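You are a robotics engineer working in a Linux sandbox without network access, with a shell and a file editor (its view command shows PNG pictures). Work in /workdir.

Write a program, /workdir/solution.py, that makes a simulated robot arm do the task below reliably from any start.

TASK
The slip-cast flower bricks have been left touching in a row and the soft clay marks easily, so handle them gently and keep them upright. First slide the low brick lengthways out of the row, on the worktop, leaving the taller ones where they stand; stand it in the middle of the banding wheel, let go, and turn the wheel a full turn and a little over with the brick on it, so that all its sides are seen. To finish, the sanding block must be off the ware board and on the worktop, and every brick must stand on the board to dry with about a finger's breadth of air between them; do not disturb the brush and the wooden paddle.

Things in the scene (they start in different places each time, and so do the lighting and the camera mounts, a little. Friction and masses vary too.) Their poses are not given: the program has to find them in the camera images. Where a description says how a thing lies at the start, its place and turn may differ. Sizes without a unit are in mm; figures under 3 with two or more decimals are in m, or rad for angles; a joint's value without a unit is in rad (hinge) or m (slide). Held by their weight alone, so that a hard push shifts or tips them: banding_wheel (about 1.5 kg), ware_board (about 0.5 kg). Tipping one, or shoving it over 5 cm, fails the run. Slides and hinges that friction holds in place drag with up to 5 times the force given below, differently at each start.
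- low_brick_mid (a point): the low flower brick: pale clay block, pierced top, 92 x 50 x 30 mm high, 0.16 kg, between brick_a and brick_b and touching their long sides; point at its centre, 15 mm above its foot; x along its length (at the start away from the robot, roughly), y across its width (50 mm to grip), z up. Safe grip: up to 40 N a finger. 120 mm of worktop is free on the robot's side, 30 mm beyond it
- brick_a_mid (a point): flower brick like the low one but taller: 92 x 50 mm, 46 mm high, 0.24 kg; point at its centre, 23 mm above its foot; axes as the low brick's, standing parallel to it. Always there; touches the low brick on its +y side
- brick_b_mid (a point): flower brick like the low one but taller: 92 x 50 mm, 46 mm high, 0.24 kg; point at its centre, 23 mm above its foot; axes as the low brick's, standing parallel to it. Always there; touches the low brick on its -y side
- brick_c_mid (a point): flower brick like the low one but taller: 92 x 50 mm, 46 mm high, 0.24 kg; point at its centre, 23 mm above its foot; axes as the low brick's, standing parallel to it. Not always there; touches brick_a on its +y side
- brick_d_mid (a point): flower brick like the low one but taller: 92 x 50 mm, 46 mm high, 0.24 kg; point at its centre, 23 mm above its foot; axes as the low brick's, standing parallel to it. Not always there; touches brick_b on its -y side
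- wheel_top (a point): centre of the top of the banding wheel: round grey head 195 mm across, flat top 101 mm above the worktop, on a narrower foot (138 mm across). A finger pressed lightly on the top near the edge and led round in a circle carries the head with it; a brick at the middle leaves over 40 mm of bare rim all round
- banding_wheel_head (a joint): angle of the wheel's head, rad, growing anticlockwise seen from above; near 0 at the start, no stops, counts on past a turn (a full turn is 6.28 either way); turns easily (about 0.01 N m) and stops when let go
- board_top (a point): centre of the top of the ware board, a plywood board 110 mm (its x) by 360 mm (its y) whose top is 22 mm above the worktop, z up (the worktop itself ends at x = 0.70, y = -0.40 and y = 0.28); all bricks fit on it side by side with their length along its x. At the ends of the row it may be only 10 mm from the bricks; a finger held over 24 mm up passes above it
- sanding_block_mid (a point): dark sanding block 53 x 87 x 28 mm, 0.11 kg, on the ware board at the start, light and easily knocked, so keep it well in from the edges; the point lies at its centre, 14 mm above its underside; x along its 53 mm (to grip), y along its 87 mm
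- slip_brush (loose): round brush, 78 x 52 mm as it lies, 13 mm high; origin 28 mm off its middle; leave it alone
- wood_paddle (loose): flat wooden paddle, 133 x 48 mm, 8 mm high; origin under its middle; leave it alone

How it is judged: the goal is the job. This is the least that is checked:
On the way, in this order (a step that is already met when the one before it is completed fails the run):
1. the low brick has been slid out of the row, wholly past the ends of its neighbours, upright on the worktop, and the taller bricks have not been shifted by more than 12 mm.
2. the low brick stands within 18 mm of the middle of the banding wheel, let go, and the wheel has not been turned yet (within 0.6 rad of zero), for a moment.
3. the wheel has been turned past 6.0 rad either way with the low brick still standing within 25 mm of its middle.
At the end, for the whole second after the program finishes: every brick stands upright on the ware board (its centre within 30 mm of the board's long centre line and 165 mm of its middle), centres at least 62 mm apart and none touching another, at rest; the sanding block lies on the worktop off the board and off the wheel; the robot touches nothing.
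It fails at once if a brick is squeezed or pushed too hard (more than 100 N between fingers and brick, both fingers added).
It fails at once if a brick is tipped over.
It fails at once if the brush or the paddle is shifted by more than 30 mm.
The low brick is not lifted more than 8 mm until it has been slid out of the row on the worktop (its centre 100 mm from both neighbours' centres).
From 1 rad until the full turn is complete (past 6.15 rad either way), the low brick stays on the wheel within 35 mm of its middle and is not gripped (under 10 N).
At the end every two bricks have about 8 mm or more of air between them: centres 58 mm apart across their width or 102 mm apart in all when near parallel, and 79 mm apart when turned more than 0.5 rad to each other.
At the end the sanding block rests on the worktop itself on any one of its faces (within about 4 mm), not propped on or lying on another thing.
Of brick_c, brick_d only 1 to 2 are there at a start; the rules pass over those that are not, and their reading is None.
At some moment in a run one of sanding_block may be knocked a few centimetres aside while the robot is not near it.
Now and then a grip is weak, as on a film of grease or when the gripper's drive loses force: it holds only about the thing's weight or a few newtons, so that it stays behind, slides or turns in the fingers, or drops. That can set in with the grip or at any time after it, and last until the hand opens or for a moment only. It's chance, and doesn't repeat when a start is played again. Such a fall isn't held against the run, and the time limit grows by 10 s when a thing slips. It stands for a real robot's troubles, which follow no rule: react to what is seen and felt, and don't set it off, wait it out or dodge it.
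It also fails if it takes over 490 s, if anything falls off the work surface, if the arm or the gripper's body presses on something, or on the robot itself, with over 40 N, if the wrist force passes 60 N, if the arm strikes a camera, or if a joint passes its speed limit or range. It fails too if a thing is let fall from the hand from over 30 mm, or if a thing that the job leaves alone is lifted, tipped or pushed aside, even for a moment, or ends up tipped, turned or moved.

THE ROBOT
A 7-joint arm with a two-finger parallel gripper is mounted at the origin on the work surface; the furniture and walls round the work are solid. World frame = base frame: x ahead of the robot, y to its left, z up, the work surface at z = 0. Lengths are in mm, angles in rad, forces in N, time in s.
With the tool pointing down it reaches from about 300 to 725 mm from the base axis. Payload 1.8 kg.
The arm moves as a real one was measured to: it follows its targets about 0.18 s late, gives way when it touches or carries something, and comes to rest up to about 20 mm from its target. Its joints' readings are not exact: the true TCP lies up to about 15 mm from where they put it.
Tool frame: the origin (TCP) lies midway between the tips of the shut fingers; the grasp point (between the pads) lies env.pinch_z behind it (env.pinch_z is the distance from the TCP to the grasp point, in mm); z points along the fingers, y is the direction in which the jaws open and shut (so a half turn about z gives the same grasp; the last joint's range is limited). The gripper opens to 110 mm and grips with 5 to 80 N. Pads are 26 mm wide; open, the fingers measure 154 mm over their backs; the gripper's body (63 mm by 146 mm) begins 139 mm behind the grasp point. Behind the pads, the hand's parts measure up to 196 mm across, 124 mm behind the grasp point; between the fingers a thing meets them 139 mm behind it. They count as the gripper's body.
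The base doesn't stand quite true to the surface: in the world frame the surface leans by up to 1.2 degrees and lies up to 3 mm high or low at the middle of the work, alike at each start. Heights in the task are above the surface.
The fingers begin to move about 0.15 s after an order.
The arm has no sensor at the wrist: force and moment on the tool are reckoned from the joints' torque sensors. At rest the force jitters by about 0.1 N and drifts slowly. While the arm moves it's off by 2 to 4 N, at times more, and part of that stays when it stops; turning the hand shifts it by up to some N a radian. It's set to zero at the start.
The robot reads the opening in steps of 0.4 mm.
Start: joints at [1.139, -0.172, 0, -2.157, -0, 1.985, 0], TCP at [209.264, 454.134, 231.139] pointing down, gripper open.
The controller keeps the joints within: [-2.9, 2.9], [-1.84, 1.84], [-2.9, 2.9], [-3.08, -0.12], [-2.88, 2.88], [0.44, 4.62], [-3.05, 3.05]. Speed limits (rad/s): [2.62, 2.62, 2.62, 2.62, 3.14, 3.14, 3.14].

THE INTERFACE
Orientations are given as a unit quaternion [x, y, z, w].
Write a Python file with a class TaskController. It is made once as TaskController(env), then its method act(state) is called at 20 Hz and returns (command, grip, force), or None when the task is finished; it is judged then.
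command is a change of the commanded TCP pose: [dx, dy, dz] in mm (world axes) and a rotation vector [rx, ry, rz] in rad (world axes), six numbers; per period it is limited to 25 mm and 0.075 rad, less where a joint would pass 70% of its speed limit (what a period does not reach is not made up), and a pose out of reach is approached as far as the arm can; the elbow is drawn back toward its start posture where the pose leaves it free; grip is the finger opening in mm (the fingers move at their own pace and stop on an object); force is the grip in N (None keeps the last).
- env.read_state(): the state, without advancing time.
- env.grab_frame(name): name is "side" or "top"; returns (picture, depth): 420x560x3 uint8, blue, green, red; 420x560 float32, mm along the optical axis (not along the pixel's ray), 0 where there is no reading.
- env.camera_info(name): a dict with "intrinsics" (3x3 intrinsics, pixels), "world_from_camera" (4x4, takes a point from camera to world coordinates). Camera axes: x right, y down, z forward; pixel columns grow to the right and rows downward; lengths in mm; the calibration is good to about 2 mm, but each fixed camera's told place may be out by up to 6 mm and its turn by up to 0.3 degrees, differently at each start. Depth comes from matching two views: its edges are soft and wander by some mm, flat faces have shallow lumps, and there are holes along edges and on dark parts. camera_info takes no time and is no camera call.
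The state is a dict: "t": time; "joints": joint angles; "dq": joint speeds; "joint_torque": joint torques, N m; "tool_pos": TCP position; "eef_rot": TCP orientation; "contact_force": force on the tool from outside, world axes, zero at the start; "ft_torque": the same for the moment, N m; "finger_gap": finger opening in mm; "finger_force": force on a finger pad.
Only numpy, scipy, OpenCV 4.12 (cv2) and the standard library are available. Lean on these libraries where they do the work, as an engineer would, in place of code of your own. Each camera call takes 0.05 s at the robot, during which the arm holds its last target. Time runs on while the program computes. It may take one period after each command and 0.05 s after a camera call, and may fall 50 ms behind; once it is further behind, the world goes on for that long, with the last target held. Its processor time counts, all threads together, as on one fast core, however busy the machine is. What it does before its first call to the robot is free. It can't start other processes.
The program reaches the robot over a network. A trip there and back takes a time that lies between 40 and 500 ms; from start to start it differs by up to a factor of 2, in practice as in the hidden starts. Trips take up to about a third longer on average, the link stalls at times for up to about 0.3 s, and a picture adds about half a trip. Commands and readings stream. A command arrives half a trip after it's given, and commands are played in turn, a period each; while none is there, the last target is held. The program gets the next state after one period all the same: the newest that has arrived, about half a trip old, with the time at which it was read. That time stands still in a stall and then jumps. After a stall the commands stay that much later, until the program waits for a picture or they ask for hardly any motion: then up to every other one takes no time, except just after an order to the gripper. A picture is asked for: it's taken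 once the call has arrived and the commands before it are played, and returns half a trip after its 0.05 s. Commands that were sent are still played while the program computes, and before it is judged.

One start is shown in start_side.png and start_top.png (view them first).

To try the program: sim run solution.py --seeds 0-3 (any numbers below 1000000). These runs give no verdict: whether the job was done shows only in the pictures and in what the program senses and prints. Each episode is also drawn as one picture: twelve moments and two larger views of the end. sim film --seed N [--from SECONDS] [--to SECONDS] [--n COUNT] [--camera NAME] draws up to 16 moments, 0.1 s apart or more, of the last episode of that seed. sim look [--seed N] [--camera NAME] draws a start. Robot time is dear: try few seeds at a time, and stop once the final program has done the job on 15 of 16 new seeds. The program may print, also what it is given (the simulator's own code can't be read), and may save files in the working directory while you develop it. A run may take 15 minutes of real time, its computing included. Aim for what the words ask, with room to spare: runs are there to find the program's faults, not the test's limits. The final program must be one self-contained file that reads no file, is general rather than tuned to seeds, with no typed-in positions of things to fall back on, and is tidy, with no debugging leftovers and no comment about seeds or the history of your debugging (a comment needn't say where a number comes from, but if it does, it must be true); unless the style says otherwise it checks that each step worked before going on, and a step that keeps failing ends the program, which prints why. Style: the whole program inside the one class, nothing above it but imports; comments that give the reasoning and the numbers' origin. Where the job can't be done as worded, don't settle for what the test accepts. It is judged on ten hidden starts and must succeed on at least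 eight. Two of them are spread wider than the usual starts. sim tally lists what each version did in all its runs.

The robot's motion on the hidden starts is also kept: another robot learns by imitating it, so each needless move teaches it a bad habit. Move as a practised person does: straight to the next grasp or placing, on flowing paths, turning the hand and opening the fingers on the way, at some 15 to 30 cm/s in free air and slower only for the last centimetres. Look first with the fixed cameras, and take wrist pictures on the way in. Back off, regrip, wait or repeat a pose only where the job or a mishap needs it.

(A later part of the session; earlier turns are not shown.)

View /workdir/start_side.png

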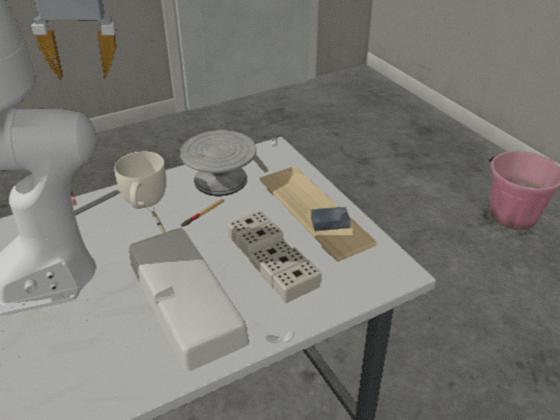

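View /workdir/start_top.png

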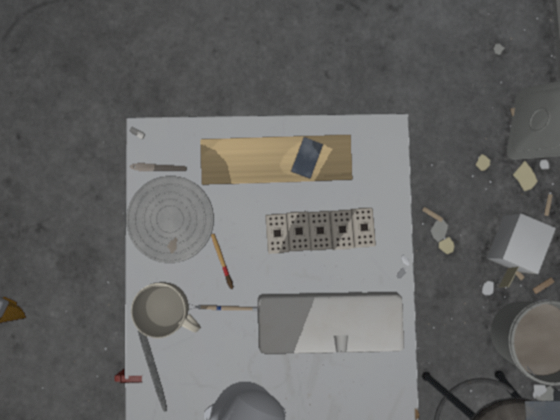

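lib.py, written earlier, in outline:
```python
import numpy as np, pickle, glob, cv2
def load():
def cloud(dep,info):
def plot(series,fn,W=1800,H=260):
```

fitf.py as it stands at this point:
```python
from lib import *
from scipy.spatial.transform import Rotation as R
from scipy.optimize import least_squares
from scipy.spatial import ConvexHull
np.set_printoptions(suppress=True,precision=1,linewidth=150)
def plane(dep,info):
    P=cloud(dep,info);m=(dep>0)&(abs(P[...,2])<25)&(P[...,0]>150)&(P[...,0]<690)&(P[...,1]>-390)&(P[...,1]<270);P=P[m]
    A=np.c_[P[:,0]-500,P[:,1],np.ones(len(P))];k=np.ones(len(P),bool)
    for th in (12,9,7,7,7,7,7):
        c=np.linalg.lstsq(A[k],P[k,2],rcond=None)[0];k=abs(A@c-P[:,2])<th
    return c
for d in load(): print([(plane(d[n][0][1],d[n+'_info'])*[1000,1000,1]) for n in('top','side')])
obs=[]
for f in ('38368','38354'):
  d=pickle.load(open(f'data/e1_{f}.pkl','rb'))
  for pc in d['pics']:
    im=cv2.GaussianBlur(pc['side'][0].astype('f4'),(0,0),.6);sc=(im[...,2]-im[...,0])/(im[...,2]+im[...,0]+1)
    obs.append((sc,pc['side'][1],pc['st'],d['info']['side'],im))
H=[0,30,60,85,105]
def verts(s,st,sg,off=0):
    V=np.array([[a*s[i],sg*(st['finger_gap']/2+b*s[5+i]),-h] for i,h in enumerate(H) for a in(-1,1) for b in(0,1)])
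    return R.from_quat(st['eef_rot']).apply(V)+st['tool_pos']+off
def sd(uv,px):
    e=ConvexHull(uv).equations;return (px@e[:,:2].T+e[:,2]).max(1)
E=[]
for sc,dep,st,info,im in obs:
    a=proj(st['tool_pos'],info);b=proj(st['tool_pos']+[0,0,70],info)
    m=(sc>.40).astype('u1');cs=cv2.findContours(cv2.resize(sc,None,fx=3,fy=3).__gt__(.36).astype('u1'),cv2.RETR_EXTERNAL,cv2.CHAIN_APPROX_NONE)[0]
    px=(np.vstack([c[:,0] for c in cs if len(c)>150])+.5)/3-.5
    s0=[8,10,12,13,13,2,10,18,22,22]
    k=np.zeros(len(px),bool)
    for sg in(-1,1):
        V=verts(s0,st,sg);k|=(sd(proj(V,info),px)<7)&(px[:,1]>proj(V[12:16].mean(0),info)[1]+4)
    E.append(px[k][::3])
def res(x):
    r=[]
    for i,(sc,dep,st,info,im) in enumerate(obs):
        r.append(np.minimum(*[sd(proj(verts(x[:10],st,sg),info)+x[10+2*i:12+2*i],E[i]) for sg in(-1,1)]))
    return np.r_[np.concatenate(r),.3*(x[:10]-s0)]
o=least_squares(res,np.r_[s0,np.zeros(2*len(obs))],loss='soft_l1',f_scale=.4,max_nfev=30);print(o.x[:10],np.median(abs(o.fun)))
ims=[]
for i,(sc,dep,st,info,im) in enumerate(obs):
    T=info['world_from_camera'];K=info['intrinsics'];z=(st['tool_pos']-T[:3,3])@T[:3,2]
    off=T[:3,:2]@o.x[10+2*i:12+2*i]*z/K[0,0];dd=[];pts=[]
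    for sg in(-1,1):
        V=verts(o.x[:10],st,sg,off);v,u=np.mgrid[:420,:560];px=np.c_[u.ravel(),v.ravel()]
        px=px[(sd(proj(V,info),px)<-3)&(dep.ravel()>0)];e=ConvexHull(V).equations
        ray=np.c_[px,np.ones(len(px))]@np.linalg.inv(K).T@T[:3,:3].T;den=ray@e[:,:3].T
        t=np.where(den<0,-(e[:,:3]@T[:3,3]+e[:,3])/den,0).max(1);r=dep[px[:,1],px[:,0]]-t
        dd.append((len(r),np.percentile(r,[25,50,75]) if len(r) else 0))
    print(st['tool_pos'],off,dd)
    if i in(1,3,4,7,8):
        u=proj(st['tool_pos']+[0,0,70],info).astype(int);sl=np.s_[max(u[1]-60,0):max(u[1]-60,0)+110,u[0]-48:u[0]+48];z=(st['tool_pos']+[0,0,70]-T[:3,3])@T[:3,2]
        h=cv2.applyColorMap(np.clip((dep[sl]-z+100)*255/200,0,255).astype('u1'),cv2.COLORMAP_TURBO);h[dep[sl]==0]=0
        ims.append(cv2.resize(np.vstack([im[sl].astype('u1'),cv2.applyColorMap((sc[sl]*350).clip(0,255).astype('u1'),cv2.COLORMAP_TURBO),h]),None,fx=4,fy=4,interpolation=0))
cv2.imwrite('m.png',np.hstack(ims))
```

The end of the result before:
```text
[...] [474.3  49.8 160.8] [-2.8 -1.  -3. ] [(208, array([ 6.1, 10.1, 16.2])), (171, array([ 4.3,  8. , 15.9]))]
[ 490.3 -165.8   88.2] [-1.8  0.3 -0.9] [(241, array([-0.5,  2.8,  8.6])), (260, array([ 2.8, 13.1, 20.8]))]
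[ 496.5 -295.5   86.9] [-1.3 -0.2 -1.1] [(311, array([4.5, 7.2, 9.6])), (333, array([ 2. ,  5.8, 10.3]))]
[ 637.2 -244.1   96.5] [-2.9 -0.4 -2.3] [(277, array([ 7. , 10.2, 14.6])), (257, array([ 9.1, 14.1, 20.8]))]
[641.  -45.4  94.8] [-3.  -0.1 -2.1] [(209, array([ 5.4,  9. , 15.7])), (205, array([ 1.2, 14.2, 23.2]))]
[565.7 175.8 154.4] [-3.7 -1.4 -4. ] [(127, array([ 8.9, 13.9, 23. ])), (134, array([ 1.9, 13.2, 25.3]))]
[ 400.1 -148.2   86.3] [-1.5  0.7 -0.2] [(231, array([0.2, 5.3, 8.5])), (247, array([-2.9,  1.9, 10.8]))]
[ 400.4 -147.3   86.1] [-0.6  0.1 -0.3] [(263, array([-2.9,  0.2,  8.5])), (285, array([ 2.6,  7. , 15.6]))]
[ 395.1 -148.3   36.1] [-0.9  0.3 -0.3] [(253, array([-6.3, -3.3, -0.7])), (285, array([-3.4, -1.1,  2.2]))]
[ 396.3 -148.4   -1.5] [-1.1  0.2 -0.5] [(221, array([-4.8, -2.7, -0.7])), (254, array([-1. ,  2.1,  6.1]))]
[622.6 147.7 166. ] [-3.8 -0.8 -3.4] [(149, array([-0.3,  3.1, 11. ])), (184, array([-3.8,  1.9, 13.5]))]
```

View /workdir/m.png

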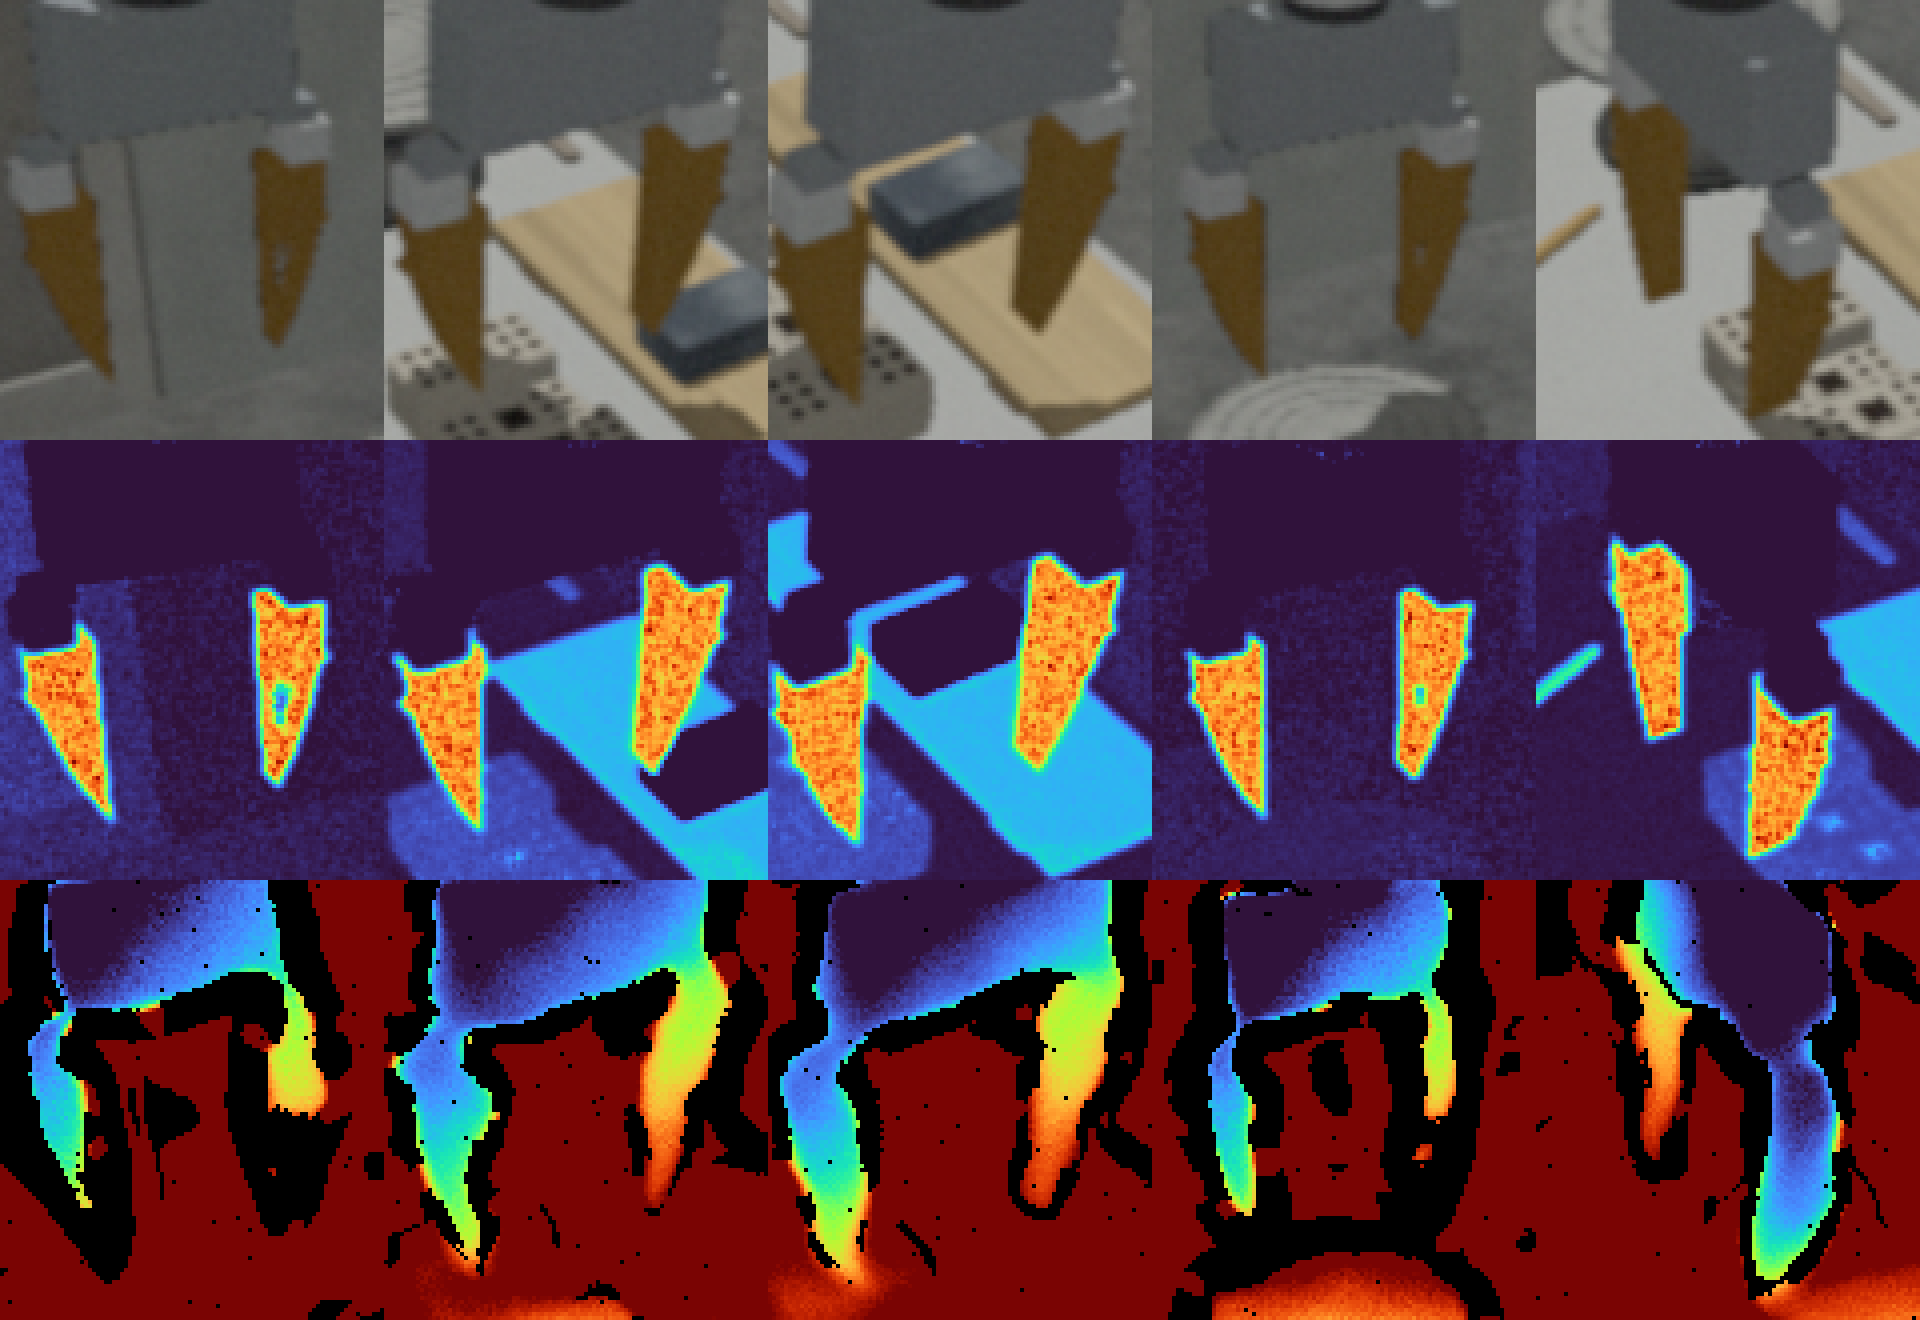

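```bash
cd /workdir; cat >> lib.py <<'E'
DH=[(0,333,0),(0,0,-1),(0,316,1),(82.5,0,1),(-82.5,384,-1),(0,0,1),(88,0,1)]
def fk(q):
    T=np.eye(4);o=[];z=[]
    for (a,d,al),t in zip(DH,q):
        ca,sa=np.cos(al*np.pi/2),np.sin(al*np.pi/2);c,s=np.cos(t),np.sin(t)
        T=T@np.array([[c,-s,0,a],[s*ca,c*ca,-sa,-d*sa],[s*sa,c*sa,ca,d*ca],[0,0,0,1]]);o.append(T[:3,3]);z.append(T[:3,2])
    return T,np.array(o),np.array(z)
def jac(q,p):
    T,o,z=fk(q);return np.vstack([np.cross(z,p-o).T/1000,z.T])
E
sed -i 's/^H=\[.*/H=[0,25,50,75,100]/; s/s0=\[8,10,12,13,13,2,10,18,22,22\]/s0=[8,9.5,11,12,13,3,12,21,28,30]/; s/\.3\*(x\[:10\]-s0)/1*(x[:10]-s0),10*np.diff(x[:5],2)/' fitf.py
cat >> fitf.py <<'E'
print()
for i,(sc,dep,st,info,im) in enumerate(obs):
    T=info['world_from_camera'];K=info['intrinsics'];z=(st['tool_pos']-T[:3,3])@T[:3,2]
    off=T[:3,:2]@o.x[10+2*i:12+2*i]*z/K[0,0];ray=st['tool_pos']+[0,0,50]-T[:3,3];ray/=np.linalg.norm(ray);off-=ray*(off@ray)
    Rm=R.from_quat(st['eef_rot']).as_matrix();P=(cloud(dep,info)[dep>0]-st['tool_pos']-off)@Rm;r=ray@Rm;sg=-np.sign(r[0]);out=[]
    for h0,h1 in((165,180),(180,195),(195,210),(210,225)):
        m=(abs(P[:,1])<50)&(-P[:,2]>h0)&(-P[:,2]<h1)&(abs(P[:,0]*sg-31.5)<25);out.append((np.median(P[m,0])-sg*31.5)/r[0] if m.sum()>10 else np.nan)
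    print(st['tool_pos'],np.array(out),off+ray*np.mean(out[1:3]))
E
python3 fitf.py | sed -n '9p;36,70p'
cat > fita.py <<'E'
from lib import *
from scipy.spatial.transform import Rotation as R
from scipy.optimize import least_squares
np.set_printoptions(suppress=True,precision=3,linewidth=150)
d=pickle.load(open('data/e1_38368.pkl','rb'));L=d['log']
st=L[100][0];T,o,z=fk(st['joints']);print((st['tool_pos']-T[:3,3])@T[:3,:3],T[:3,:3].T@R.from_quat(st['eef_rot']).as_matrix())
print(np.diff([l[0]['t'] for l in L[:130]]))
Kq=np.diag([40,30,50,25,35,25,10.])
for Kx in (400,750):
 for pc in d['pics']:
  st=pc['st'];l=L[pc['i']];J=jac(st['joints'],st['tool_pos']);e=np.r_[(l[1]-st['tool_pos'])/1000,(R.from_quat(l[2])*R.from_quat(st['eef_rot']).inv()).as_rotvec()]
  dq=np.linalg.pinv(J)@e;print(st['joints'],(J.T@np.diag([Kx]*3+[15]*3)@J+Kq)@dq,np.sign(st['joints']-L[max(0,pc['i']-35)][0]['joints']))
E
python3 fita.py
```

```text
[ 8.9  9.5 10.1 10.7 11.3  2.5 12.9 26.1 30.4 30. ] 0.3455589870981086

[209.  453.6 229.4] [16.9 17.2 19.4 19. ] [-6.6 17.9 -8.5]
[413.7 246.5 198.8] [17.6 15.6 15.9 17.5] [-4.3 16.4 -7.8]
[474.4  49.8 160.9] [19.8 17.8 16.5 17.8] [-1.8 17.4 -8.9]
[ 490.3 -165.8   88.2] [18.9 20.6 20.6 21.8] [  1.8  18.9 -12. ]
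[ 496.5 -295.5   86.9] [18.9 16.2 15.  17. ] [  0.3  14.8 -10.3]
[ 637.2 -244.1   96.5] [17.9 17.3 17.1 18.9] [  1.2  16.4 -11.7]
[641.  -45.4  94.8] [18.4 16.6 16.  16.7] [-0.4 17.1 -9.2]
[565.7 175.8 154.4] [21.1 18.5 15.7 15.9] [-2.4 18.  -8.9]
[ 400.1 -148.1   86.3] [36.1 40.4 41.8 37.7] [  8.3  34.5 -22.8]
[ 400.4 -147.3   86.1] [19.3 18.3 18.3 19.2] [ 0.8 17.5 -9.4]
[ 395.  -148.3   36.1] [16.6 16.3 17.4 20.1] [-0.6 16.6 -9.1]
[ 396.3 -148.5   -1.5] [15.3 15.  15.3 16.5] [-1.5 15.2 -8.5]
[622.6 147.8 166. ] [15.7 15.4 14.8 16.3] [-2.6 16.7 -7.9]
[209.  453.5 229.4] [14.7 15.1  nan  nan] [nan nan nan]
[413.7 246.5 198.8] [11.7 12.   9.7 10.1] [ 0.7  8.8 -7.3]
[474.3  49.8 160.8] [16.7 16.5 18.8 18.8] [  4.2  13.4 -11.3]
[ 490.3 -165.8   88.2] [17.6 17.6 16.4 15.2] [  5.9  11.6 -11.1]
[ 496.5 -295.5   86.9] [23.9 21.5 17.6 17.1] [  7.8  11.9 -13.5]
[ 637.2 -244.1   96.5] [25.8 22.9 19.2 17.1] [  8.9  12.8 -14.6]
[641.  -45.4  94.8] [19.4 15.8 12.4 12.4] [ 4.4 10.3 -9.2]
[565.7 175.8 154.4] [22.2 16.4 11.7 12.8] [ 2.6 10.7 -9.9]
[ 400.1 -148.2   86.3] [25.6 25.4 30.6 33.9] [  9.1  20.4 -16.8]
[ 400.4 -147.3   86.1] [13.9 10.6 13.1 14.8] [ 3.8  8.7 -7.1]
[ 395.1 -148.3   36.1] [13.5 14.4 15.5 15.4] [ 4.6 10.8 -9.3]
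[ 396.3 -148.4   -1.5] [12.9 13.9 14.4 15.1] [ 4.  10.2 -9.1]
[622.6 147.7 166. ] [17.6 15.2 14.4 15.3] [ 3.5 11.6 -9.6]
[  0.   -0.  348.3] [[ 1.  0.  0.]
 [-0.  1. -0.]
 [-0.  0.  1.]]
[1.    0.05  0.05  0.05  0.05  0.05  0.05  0.05  0.05  0.05  0.05  0.05  0.05  0.05  0.05  0.05  0.05  0.05  0.05  0.05  0.05  0.05  0.05  0.05
 0.05  0.05  0.05  0.05  0.05  0.05  0.05  0.05  0.05  0.05  0.05  0.05  0.05  0.05  0.05  0.05  0.05  0.05  0.05  0.05  0.05  0.05  0.05  0.05
 0.05  0.05  0.05  0.05  0.05  0.05  0.05  0.05  0.05  0.05  0.05  0.05  0.05  0.05  0.05  0.05  1.167 0.05  0.05  0.05  0.05  0.05  0.05  0.05
 0.05  0.05  0.05  0.05  0.05  0.05  0.05  0.05  0.05  0.05  0.05  0.05  0.05  0.05  0.05  0.05  0.05  0.05  0.05  0.05  0.05  0.05  0.05  0.05
 0.05  0.05  0.05  0.05  0.05  0.05  0.05  0.05  0.05  0.05  0.05  0.05  0.05  0.05  0.05  0.05  0.05  0.05  0.05  0.05  0.05  0.05  1.167 0.05
 0.05  0.05  0.05  0.05  0.05  0.05  0.05  0.05  0.05 ]
[ 1.139 -0.169  0.    -2.158  0.     1.985 -0.   ] [-0.108  0.004 -0.119 -0.065 -0.07  -0.029 -0.028] [ 1.  1. -1.  1.  1.  1. -1.]
[ 0.744 -0.198 -0.195 -2.263 -0.048  2.059 -0.978] [ 0.104 -0.366 -0.173  1.929  0.022  1.347 -0.492] [-1.  1. -1. -1. -1.  1. -1.]
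[ 0.323 -0.169 -0.209 -2.334 -0.048  2.156 -1.411] [ 0.044 -0.166 -0.223  1.14   0.021  1.371 -0.488] [-1.  1. -1. -1. -1.  1. -1.]
[-0.127  0.058 -0.198 -2.278  0.01   2.32  -1.891] [-0.306 -1.14  -0.254  3.413  0.155  1.983 -0.389] [-1.  1.  1.  1.  1.  1. -1.]
[-0.41   0.206 -0.13  -2.086  0.035  2.295 -2.119] [-0.326 -0.751 -0.201  2.5   -0.149  0.312 -0.348] [-1.  1.  1.  1.  1. -1. -1.]
[-0.348  0.491 -0.03  -1.624  0.035  2.119 -1.977] [-0.953 -0.869 -1.818  2.228 -0.947  0.148  0.45 ] [ 1.  1.  1.  1. -1. -1.  1.]
[-0.121  0.395  0.047 -1.776  0.003  2.151 -1.662] [-0.855 -2.408 -1.741  0.297 -1.231  0.895  0.415] [ 1. -1.  1. -1. -1.  1.  1.]
[ 0.202  0.163  0.095 -1.956  0.003  2.121 -1.289] [-1.071 -1.523 -1.426 -0.889 -1.162 -1.133  0.474] [ 1. -1.  1. -1.  1. -1.  1.]
[-0.24  -0.19  -0.118 -2.575 -0.025  2.367 -0.353] [-0.61  -1.585 -0.256  0.599 -0.447  0.789  0.289] [-1. -1. -1. -1. -1.  1.  1.]
[-0.216 -0.19  -0.139 -2.575 -0.035  2.367 -1.879] [-0.187 -1.655 -0.18   0.938 -0.659  0.928 -0.454] [ 1. -1. -1.  1. -1.  1. -1.]
[-0.333 -0.089 -0.022 -2.627 -0.019  2.521 -1.898] [ 0.221 -0.454 -0.051  1.226  0.406  1.606 -0.461] [-1.  1.  1. -1.  1.  1. -1.]
[-0.338  0.011 -0.016 -2.642 -0.017  2.642 -1.9  ] [ 0.054  4.989  0.074 -1.822  0.486  1.957 -0.468] [-1.  1.  1. -1.  1.  1. -1.]
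[ 0.209  0.288  0.023 -1.749  0.001  2.046 -1.32 ] [-0.869 -0.656 -0.881  1.993 -0.963 -0.256 -0.503] [ 1.  1. -1.  1.  1. -1. -1.]
[ 1.139 -0.169  0.    -2.158  0.     1.985 -0.   ] [-0.2    0.022 -0.206 -0.105 -0.121 -0.056 -0.028] [ 1.  1. -1.  1.  1.  1. -1.]
[ 0.744 -0.198 -0.195 -2.263 -0.048  2.059 -0.978] [-0.044 -0.854 -0.29   3.231 -0.086  2.229 -0.492] [-1.  1. -1. -1. -1.  1. -1.]
[ 0.323 -0.169 -0.209 -2.334 -0.048  2.156 -1.411] [-0.126 -0.31  -0.374  1.957 -0.083  2.023 -0.488] [-1.  1. -1. -1. -1.  1. -1.]
[-0.127  0.058 -0.198 -2.278  0.01   2.32  -1.891] [-0.584 -2.331 -0.553  5.76   0.053  3.351 -0.389] [-1.  1.  1.  1.  1.  1. -1.]
[-0.41   0.206 -0.13  -2.086  0.035  2.295 -2.119] [-0.632 -1.86  -0.555  4.061 -0.246  1.12  -0.348] [-1.  1.  1.  1.  1. -1. -1.]
[-0.348  0.491 -0.03  -1.624  0.035  2.119 -1.977] [-1.868 -2.055 -2.784  3.518 -1.269  0.808  0.45 ] [ 1.  1.  1.  1. -1. -1.  1.]
[-0.121  0.395  0.047 -1.776  0.003  2.151 -1.662] [-1.775 -3.55  -2.699  0.98  -1.57   0.936  0.415] [ 1. -1.  1. -1. -1.  1.  1.]
[ 0.202  0.163  0.095 -1.956  0.003  2.121 -1.289] [-1.947 -2.222 -2.322 -1.24  -1.529 -1.871  0.474] [ 1. -1.  1. -1.  1. -1.  1.]
[-0.24  -0.19  -0.118 -2.575 -0.025  2.367 -0.353] [-0.884 -2.163 -0.483  1.238 -0.563  0.956  0.289] [-1. -1. -1. -1. -1.  1.  1.]
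[-0.216 -0.19  -0.139 -2.575 -0.035  2.367 -1.879] [-0.532 -2.341 -0.462  1.812 -0.807  1.222 -0.454] [ 1. -1. -1.  1. -1.  1. -1.]
[-0.333 -0.089 -0.022 -2.627 -0.019  2.521 -1.898] [ 0.243 -0.768 -0.03   2.161  0.409  2.203 -0.461] [-1.  1.  1. -1.  1.  1. -1.]
[-0.338  0.011 -0.016 -2.642 -0.017  2.642 -1.9  ] [ 0.036  7.772  0.057 -3.502  0.485  1.8   -0.468] [-1.  1.  1. -1.  1.  1. -1.]
[ 0.209  0.288  0.023 -1.749  0.001  2.046 -1.32 ] [-1.812 -1.72  -1.848  3.116 -1.357  0.233 -0.503] [ 1.  1. -1.  1.  1. -1. -1.]
```

```bash
cd /workdir; cat > fita.py <<'E'
from lib import *
from scipy.spatial.transform import Rotation as R
from scipy.optimize import least_squares
np.set_printoptions(suppress=True,precision=3,linewidth=150)
d=pickle.load(open('data/e1_38368.pkl','rb'));L=d['log']
q=np.array([l[0]['joints'] for l in L]);dq=np.array([l[0]['dq'] for l in L]);p=np.array([l[0]['tool_pos'] for l in L]);c=np.array([l[1] for l in L])
Rm=R.from_quat([l[0]['eef_rot'] for l in L]);Rc=R.from_quat([l[2] for l in L]);J=np.array([jac(a,b) for a,b in zip(q,p)])
ddq=np.gradient(cv2.GaussianBlur(dq,(1,0),1,sigmaY=1.5),axis=0)*20
S=np.zeros_like(q)
for k in range(1,len(q)): S[k]=np.clip(S[k-1]+(q[k]-q[k-1])/.002,-1,1)
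idx=np.arange(20,len(q));idx=idx[(idx<502)|((idx>650)&(idx<775))|(idx>915)]
v=np.einsum('nij,nj->ni',J,dq);a=np.einsum('nij,nj->ni',J,ddq)
def model(x,i):
    Kx=np.diag([x[0]]*3+[x[1]]*3);Kp=J[i].transpose(0,2,1)@Kx@J[i]+np.diag([40,30,50,25,35,25,10.])
    tau=x[2:9]*S[i]+x[9:16]+x[16:23]*dq[i]+x[23:30]*ddq[i]
    return (J[i]@np.linalg.solve(Kp,tau[...,None]))[...,0]+x[30]*v[i]
for n in (5,6,7,8,9):
    e=np.c_[(c[idx-n]-p[idx])/1000,(Rc[idx-n]*Rm[idx].inv()).as_rotvec()];W=np.array([1000]*3+[150]*3)
    x0=np.r_[400,15,[.5]*7,np.zeros(22)]
    o=least_squares(lambda x:np.r_[((model(x,idx)-e)*W).ravel(),x[9:30]*2,x[2:9]*2],x0,loss='soft_l1',x_scale=np.r_[100,5,np.ones(29)])
    r=(model(o.x,idx)-e)*1000;print(n,o.cost,np.median(abs(r),0),o.x[:2],o.x[2:30].reshape(4,7),o.x[30])
    if n==7: plot([('res',idx*.05,r[:,:3].clip(-10,10)),('e-lag',idx*.05,((e-.15*v[idx])[:,:3]*1000).clip(-15,15)),('S246',idx*.05,S[idx][:,[1,3,5]]),('S135',idx*.05,S[idx][:,[0,2,4]])],'pl.png')
E
python3 fita.py
```

View /workdir/pl.png

```text
5 6064.09827955552 [2.829 2.036 0.974 6.532 4.288 3.062] [59.216  1.064] [[-0.017  0.36   0.094  0.393  0.256  0.39   0.158]
 [ 0.299 -0.305 -0.652  0.248 -0.21   0.032  0.005]
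 [ 8.     5.489 11.198  6.449  9.529  4.107  1.599]
 [ 3.732  1.587  3.773  1.543  0.582  0.783  0.512]] 0.18033471993610972
6 5118.900887028891 [2.694 1.69  0.88  6.333 3.977 2.831] [72.169  1.437] [[-0.063  0.39   0.075  0.435  0.267  0.412  0.163]
 [ 0.314 -0.329 -0.708  0.312 -0.219  0.041  0.004]
 [ 7.261  4.799  9.897  5.869  8.67   3.397  1.379]
 [ 3.111  1.339  2.981  1.309  0.254  0.632  0.374]] 0.16085572805178
7 4409.11663944903 [2.522 1.514 0.806 6.199 3.89  2.698] [86.86   1.833] [[-0.113  0.418  0.052  0.479  0.278  0.439  0.168]
 [ 0.343 -0.357 -0.782  0.382 -0.229  0.051  0.005]
 [ 6.462  4.222  8.716  5.331  8.11   2.76   1.174]
 [ 2.392  1.1    2.234  1.066  0.022  0.469  0.244]] 0.1365906375355595
8 3909.896713449257 [2.362 1.407 0.73  5.91  3.808 2.688] [103.43    2.332] [[-0.15   0.445  0.04   0.517  0.293  0.466  0.176]
 [ 0.381 -0.395 -0.864  0.452 -0.238  0.064  0.007]
 [ 5.526  3.764  7.571  4.866  7.702  2.151  0.983]
 [ 1.674  0.87   1.555  0.805 -0.131  0.338  0.13 ]] 0.10812159391321802
9 3571.627422829026 [2.223 1.334 0.673 5.653 3.808 2.675] [119.741   2.919] [[-0.167  0.468  0.045  0.545  0.314  0.491  0.188]
 [ 0.41  -0.436 -0.933  0.514 -0.247  0.076  0.008]
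 [ 4.567  3.452  6.475  4.516  7.486  1.585  0.82 ]
 [ 1.027  0.644  0.934  0.52  -0.202  0.249  0.034]] 0.07454853574531282
```

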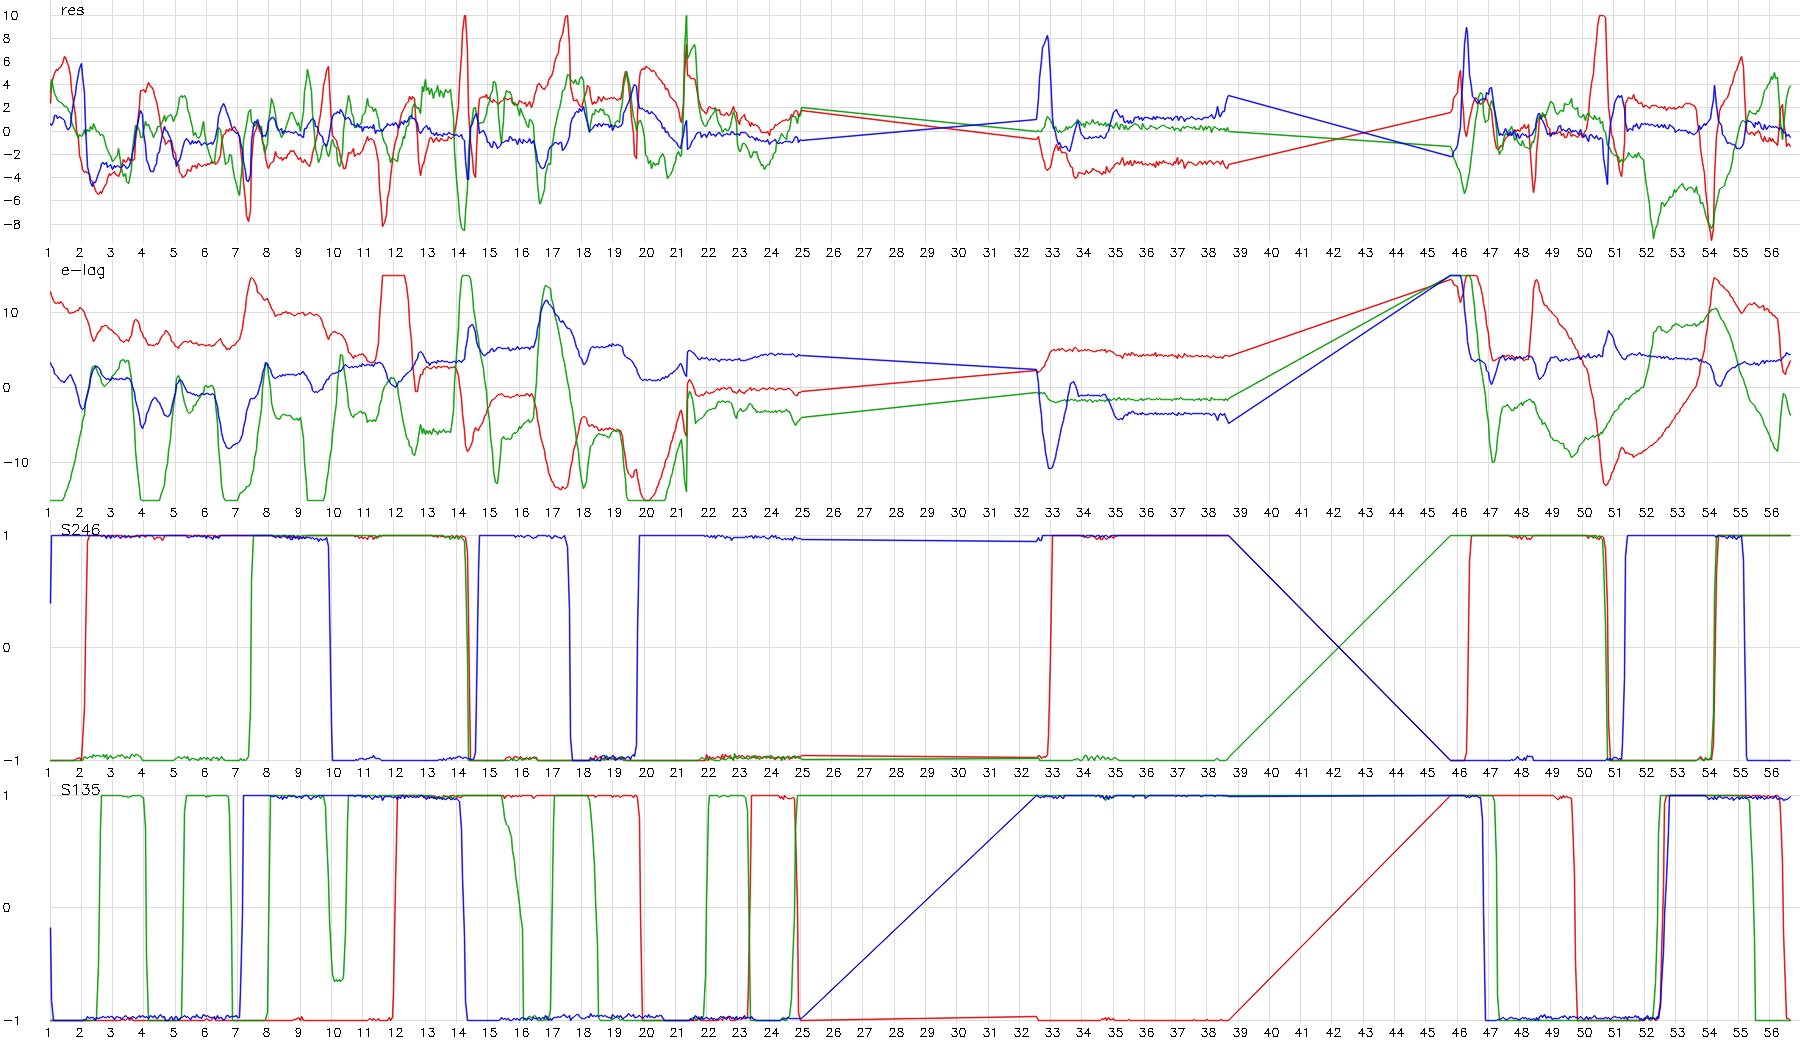

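```bash
cd /workdir; cat > per0.py <<'E'
from lib import *
from scipy.spatial.transform import Rotation as R
from scipy.optimize import minimize
def level(dep,info):
    P=cloud(dep,info);m=(dep>0)&(abs(P[...,2])<25)&(P[...,0]>150)&(P[...,0]<690)&(P[...,1]>-390)&(P[...,1]<270);P=P[m]
    A=np.c_[P[:,0]-500,P[:,1],np.ones(len(P))];k=np.ones(len(P),bool)
    for th in (12,9,7,7,7,7,7):
        c=np.linalg.lstsq(A[k],P[k,2],rcond=None)[0];k=abs(A@c-P[:,2])<th
    M=np.eye(4);M[:3,:3]=R.from_rotvec([-c[1],c[0],0]).as_matrix();M[:3,3]=[500,0,0]-M[:3,:3]@[500,0,c[2]]
    return dict(intrinsics=info['intrinsics'],world_from_camera=M@info['world_from_camera'])
def rect(im,info,z,x0=720,y0=300,w=720,h=520):
    v,u=np.mgrid[:h,:w];uv=proj(np.stack([x0-v,y0-u,z+0*u],-1),info).astype('f4');return cv2.remap(im,uv[...,0],uv[...,1],cv2.INTER_CUBIC)
D=load();ims=[]
for d in (D[5],D[2]):
    inf=level(d['top'][0][1],d['top_info']);im=np.mean([f[0] for f in d['top']],0).astype('u1');r=rect(im,inf,46)
    P=cloud(d['top'][0][1],inf);hh=rect(P[...,2].astype('f4'),inf,46);hh=cv2.applyColorMap(np.clip((hh+15)*255/130,0,255).astype('u1'),cv2.COLORMAP_TURBO)
    for q in(r,hh):
      for x in range(200,701,50): cv2.line(q,(0,720-x),(30,720-x),(0,0,255));cv2.line(q,(690,720-x),(720,720-x),(0,0,255));cv2.putText(q,str(x),(32,724-x),0,.4,(0,0,255))
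    ims.append(np.hstack([r,hh]))
    if d is D[5]: z=cv2.resize(rect(im,inf,46,520,80,360,140),None,fx=4,fy=4,interpolation=cv2.INTER_CUBIC)
cv2.imwrite('m.png',np.vstack(ims+[z]))
E
python3 per0.py
```

View /workdir/m.png

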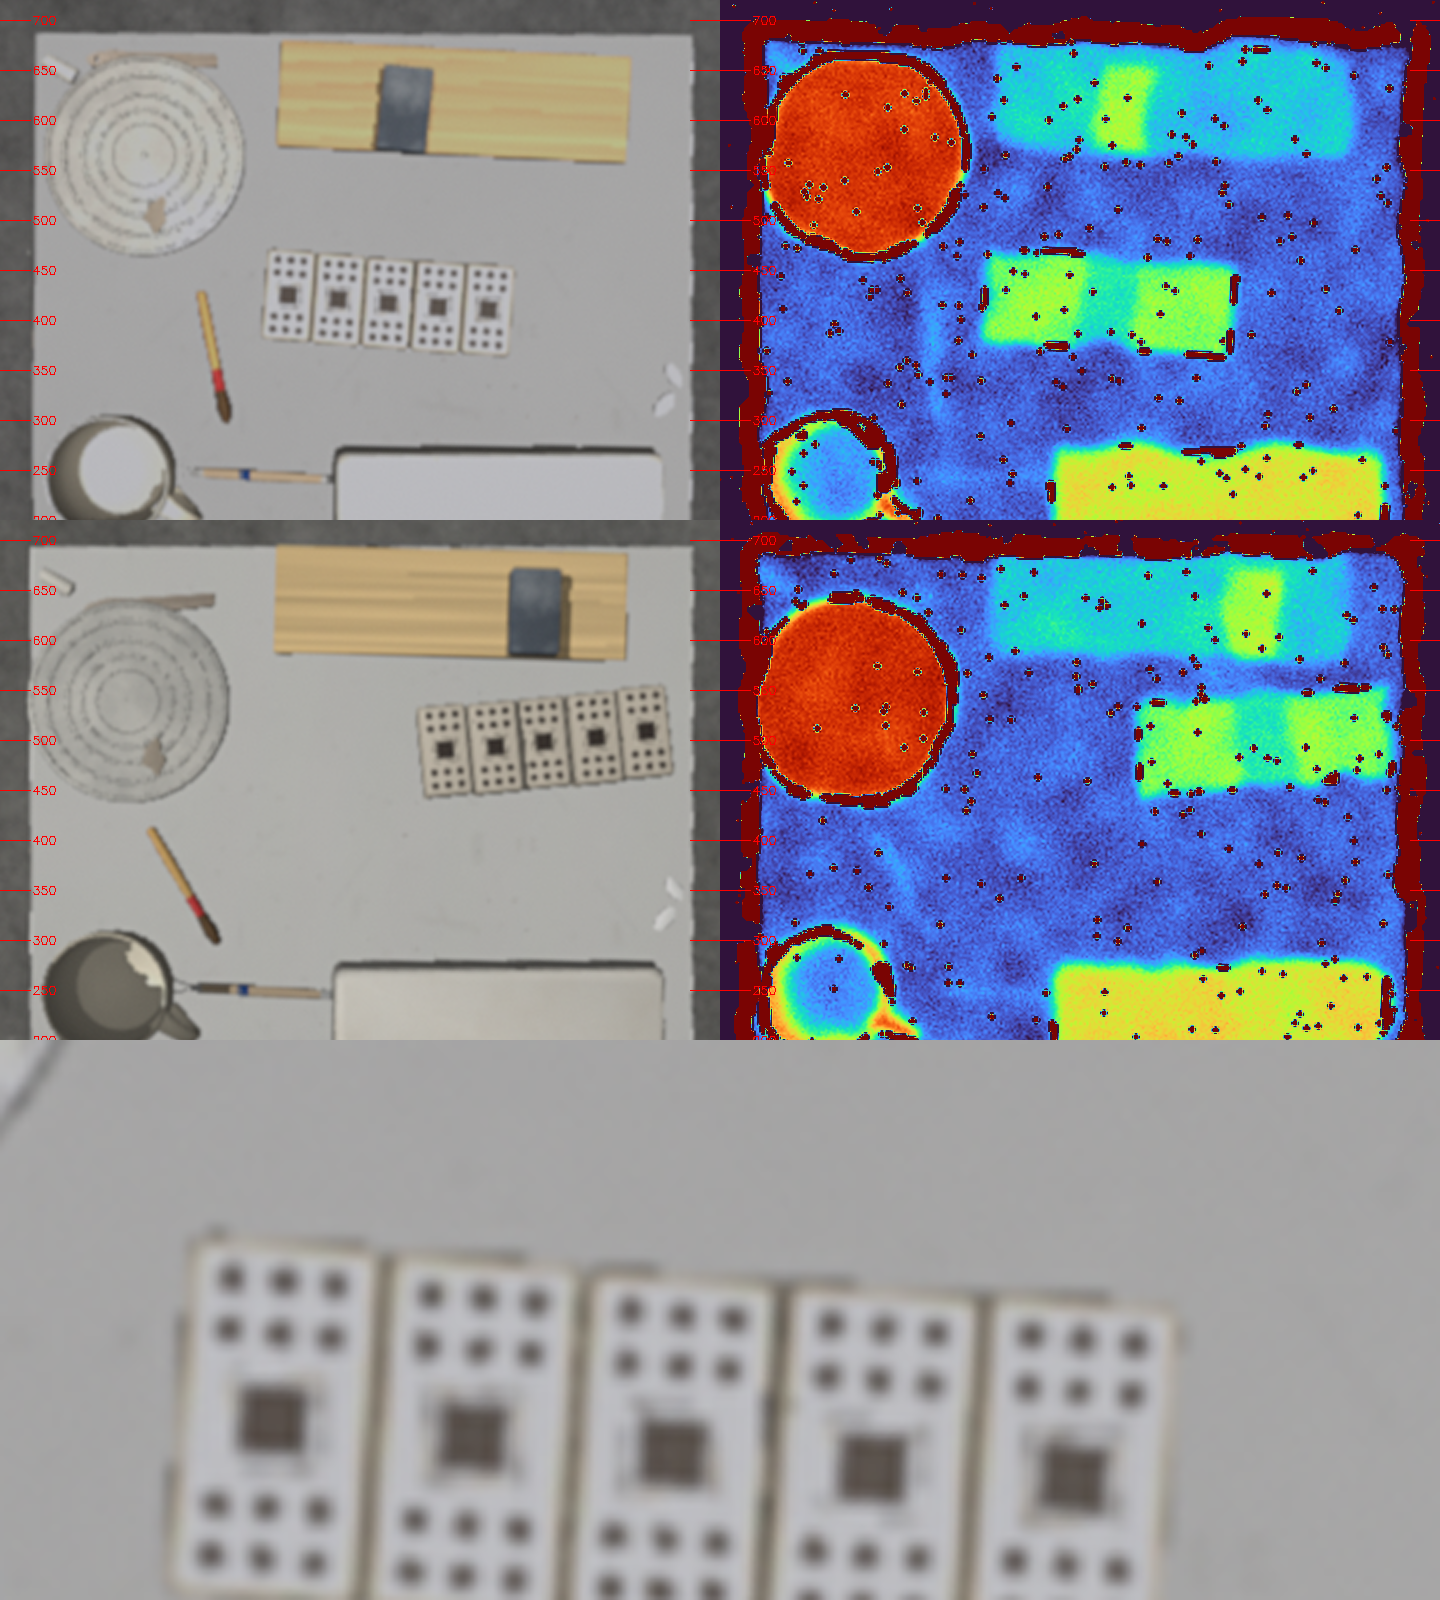

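```bash
cd /workdir; cat >> fita.py <<'E'
print()
n=9;idx=idx[np.linalg.norm(v[idx,:3],axis=1)<.12]
e=np.c_[(c[idx-n]-p[idx])/1000,(Rc[idx-n]*Rm[idx].inv()).as_rotvec()]
for k in((400,15),(750,15),(750,30),(400,5)):
    f=lambda x:model(np.r_[k,x[:21],np.zeros(7),x[21]],idx)
    o=least_squares(lambda x:np.r_[((f(x)-e)*W).ravel(),x[:21]*1],np.zeros(22),loss='soft_l1')
    print(k,o.cost,np.median(abs(f(o.x)-e),0)*1000,o.x[:21].reshape(3,7),o.x[21])
E
sed -i 's/for n in (5,6,7,8,9):/for n in (9,):/' fita.py; python3 fita.py
```

```text
9 3571.627422829026 [2.223 1.334 0.673 5.653 3.808 2.675] [119.741   2.919] [[-0.167  0.468  0.045  0.545  0.314  0.491  0.188]
 [ 0.41  -0.436 -0.933  0.514 -0.247  0.076  0.008]
 [ 4.567  3.452  6.475  4.516  7.486  1.585  0.82 ]
 [ 1.027  0.644  0.934  0.52  -0.202  0.249  0.034]] 0.07454853574531282

(400, 15) 2666.066465183141 [1.345 1.23  0.847 3.157 3.572 1.909] [[-0.9    0.878 -0.414  0.605  0.529  0.805  0.395]
 [ 0.706 -1.18  -1.695  1.47  -0.385  0.428  0.005]
 [ 2.221  0.262  2.426  1.398  7.164  0.641 -0.513]] 0.1524065201020253
(750, 15) 2998.073214751359 [1.413 1.314 1.091 3.515 4.457 2.076] [[-1.006  1.131 -0.303  0.41   0.53   0.883  0.407]
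 [ 0.656 -1.898 -2.158  2.317 -0.473  0.868  0.012]
 [ 0.98  -0.614  0.638  1.563  2.981 -0.072 -0.761]] 0.16200509583749986
(750, 30) 2849.698773739482 [1.211 1.459 0.985 3.152 4.08  1.752] [[-1.46   1.237 -0.433  0.388  0.645  1.025  0.621]
 [ 0.67  -2.057 -2.175  2.398 -0.569  0.928  0.007]
 [ 2.495  0.062  1.439  1.755  1.747  0.067 -0.852]] 0.15577068637096092
(400, 5) 2848.608585940655 [1.58  1.156 0.969 4.696 4.473 2.742] [[-0.602  0.786 -0.224  0.7    0.376  0.719  0.234]
 [ 0.714 -1.069 -1.737  1.448 -0.335  0.375  0.011]
 [ 1.078 -0.173  0.404  1.008  7.71   0.467 -0.428]] 0.1591744715323347
```

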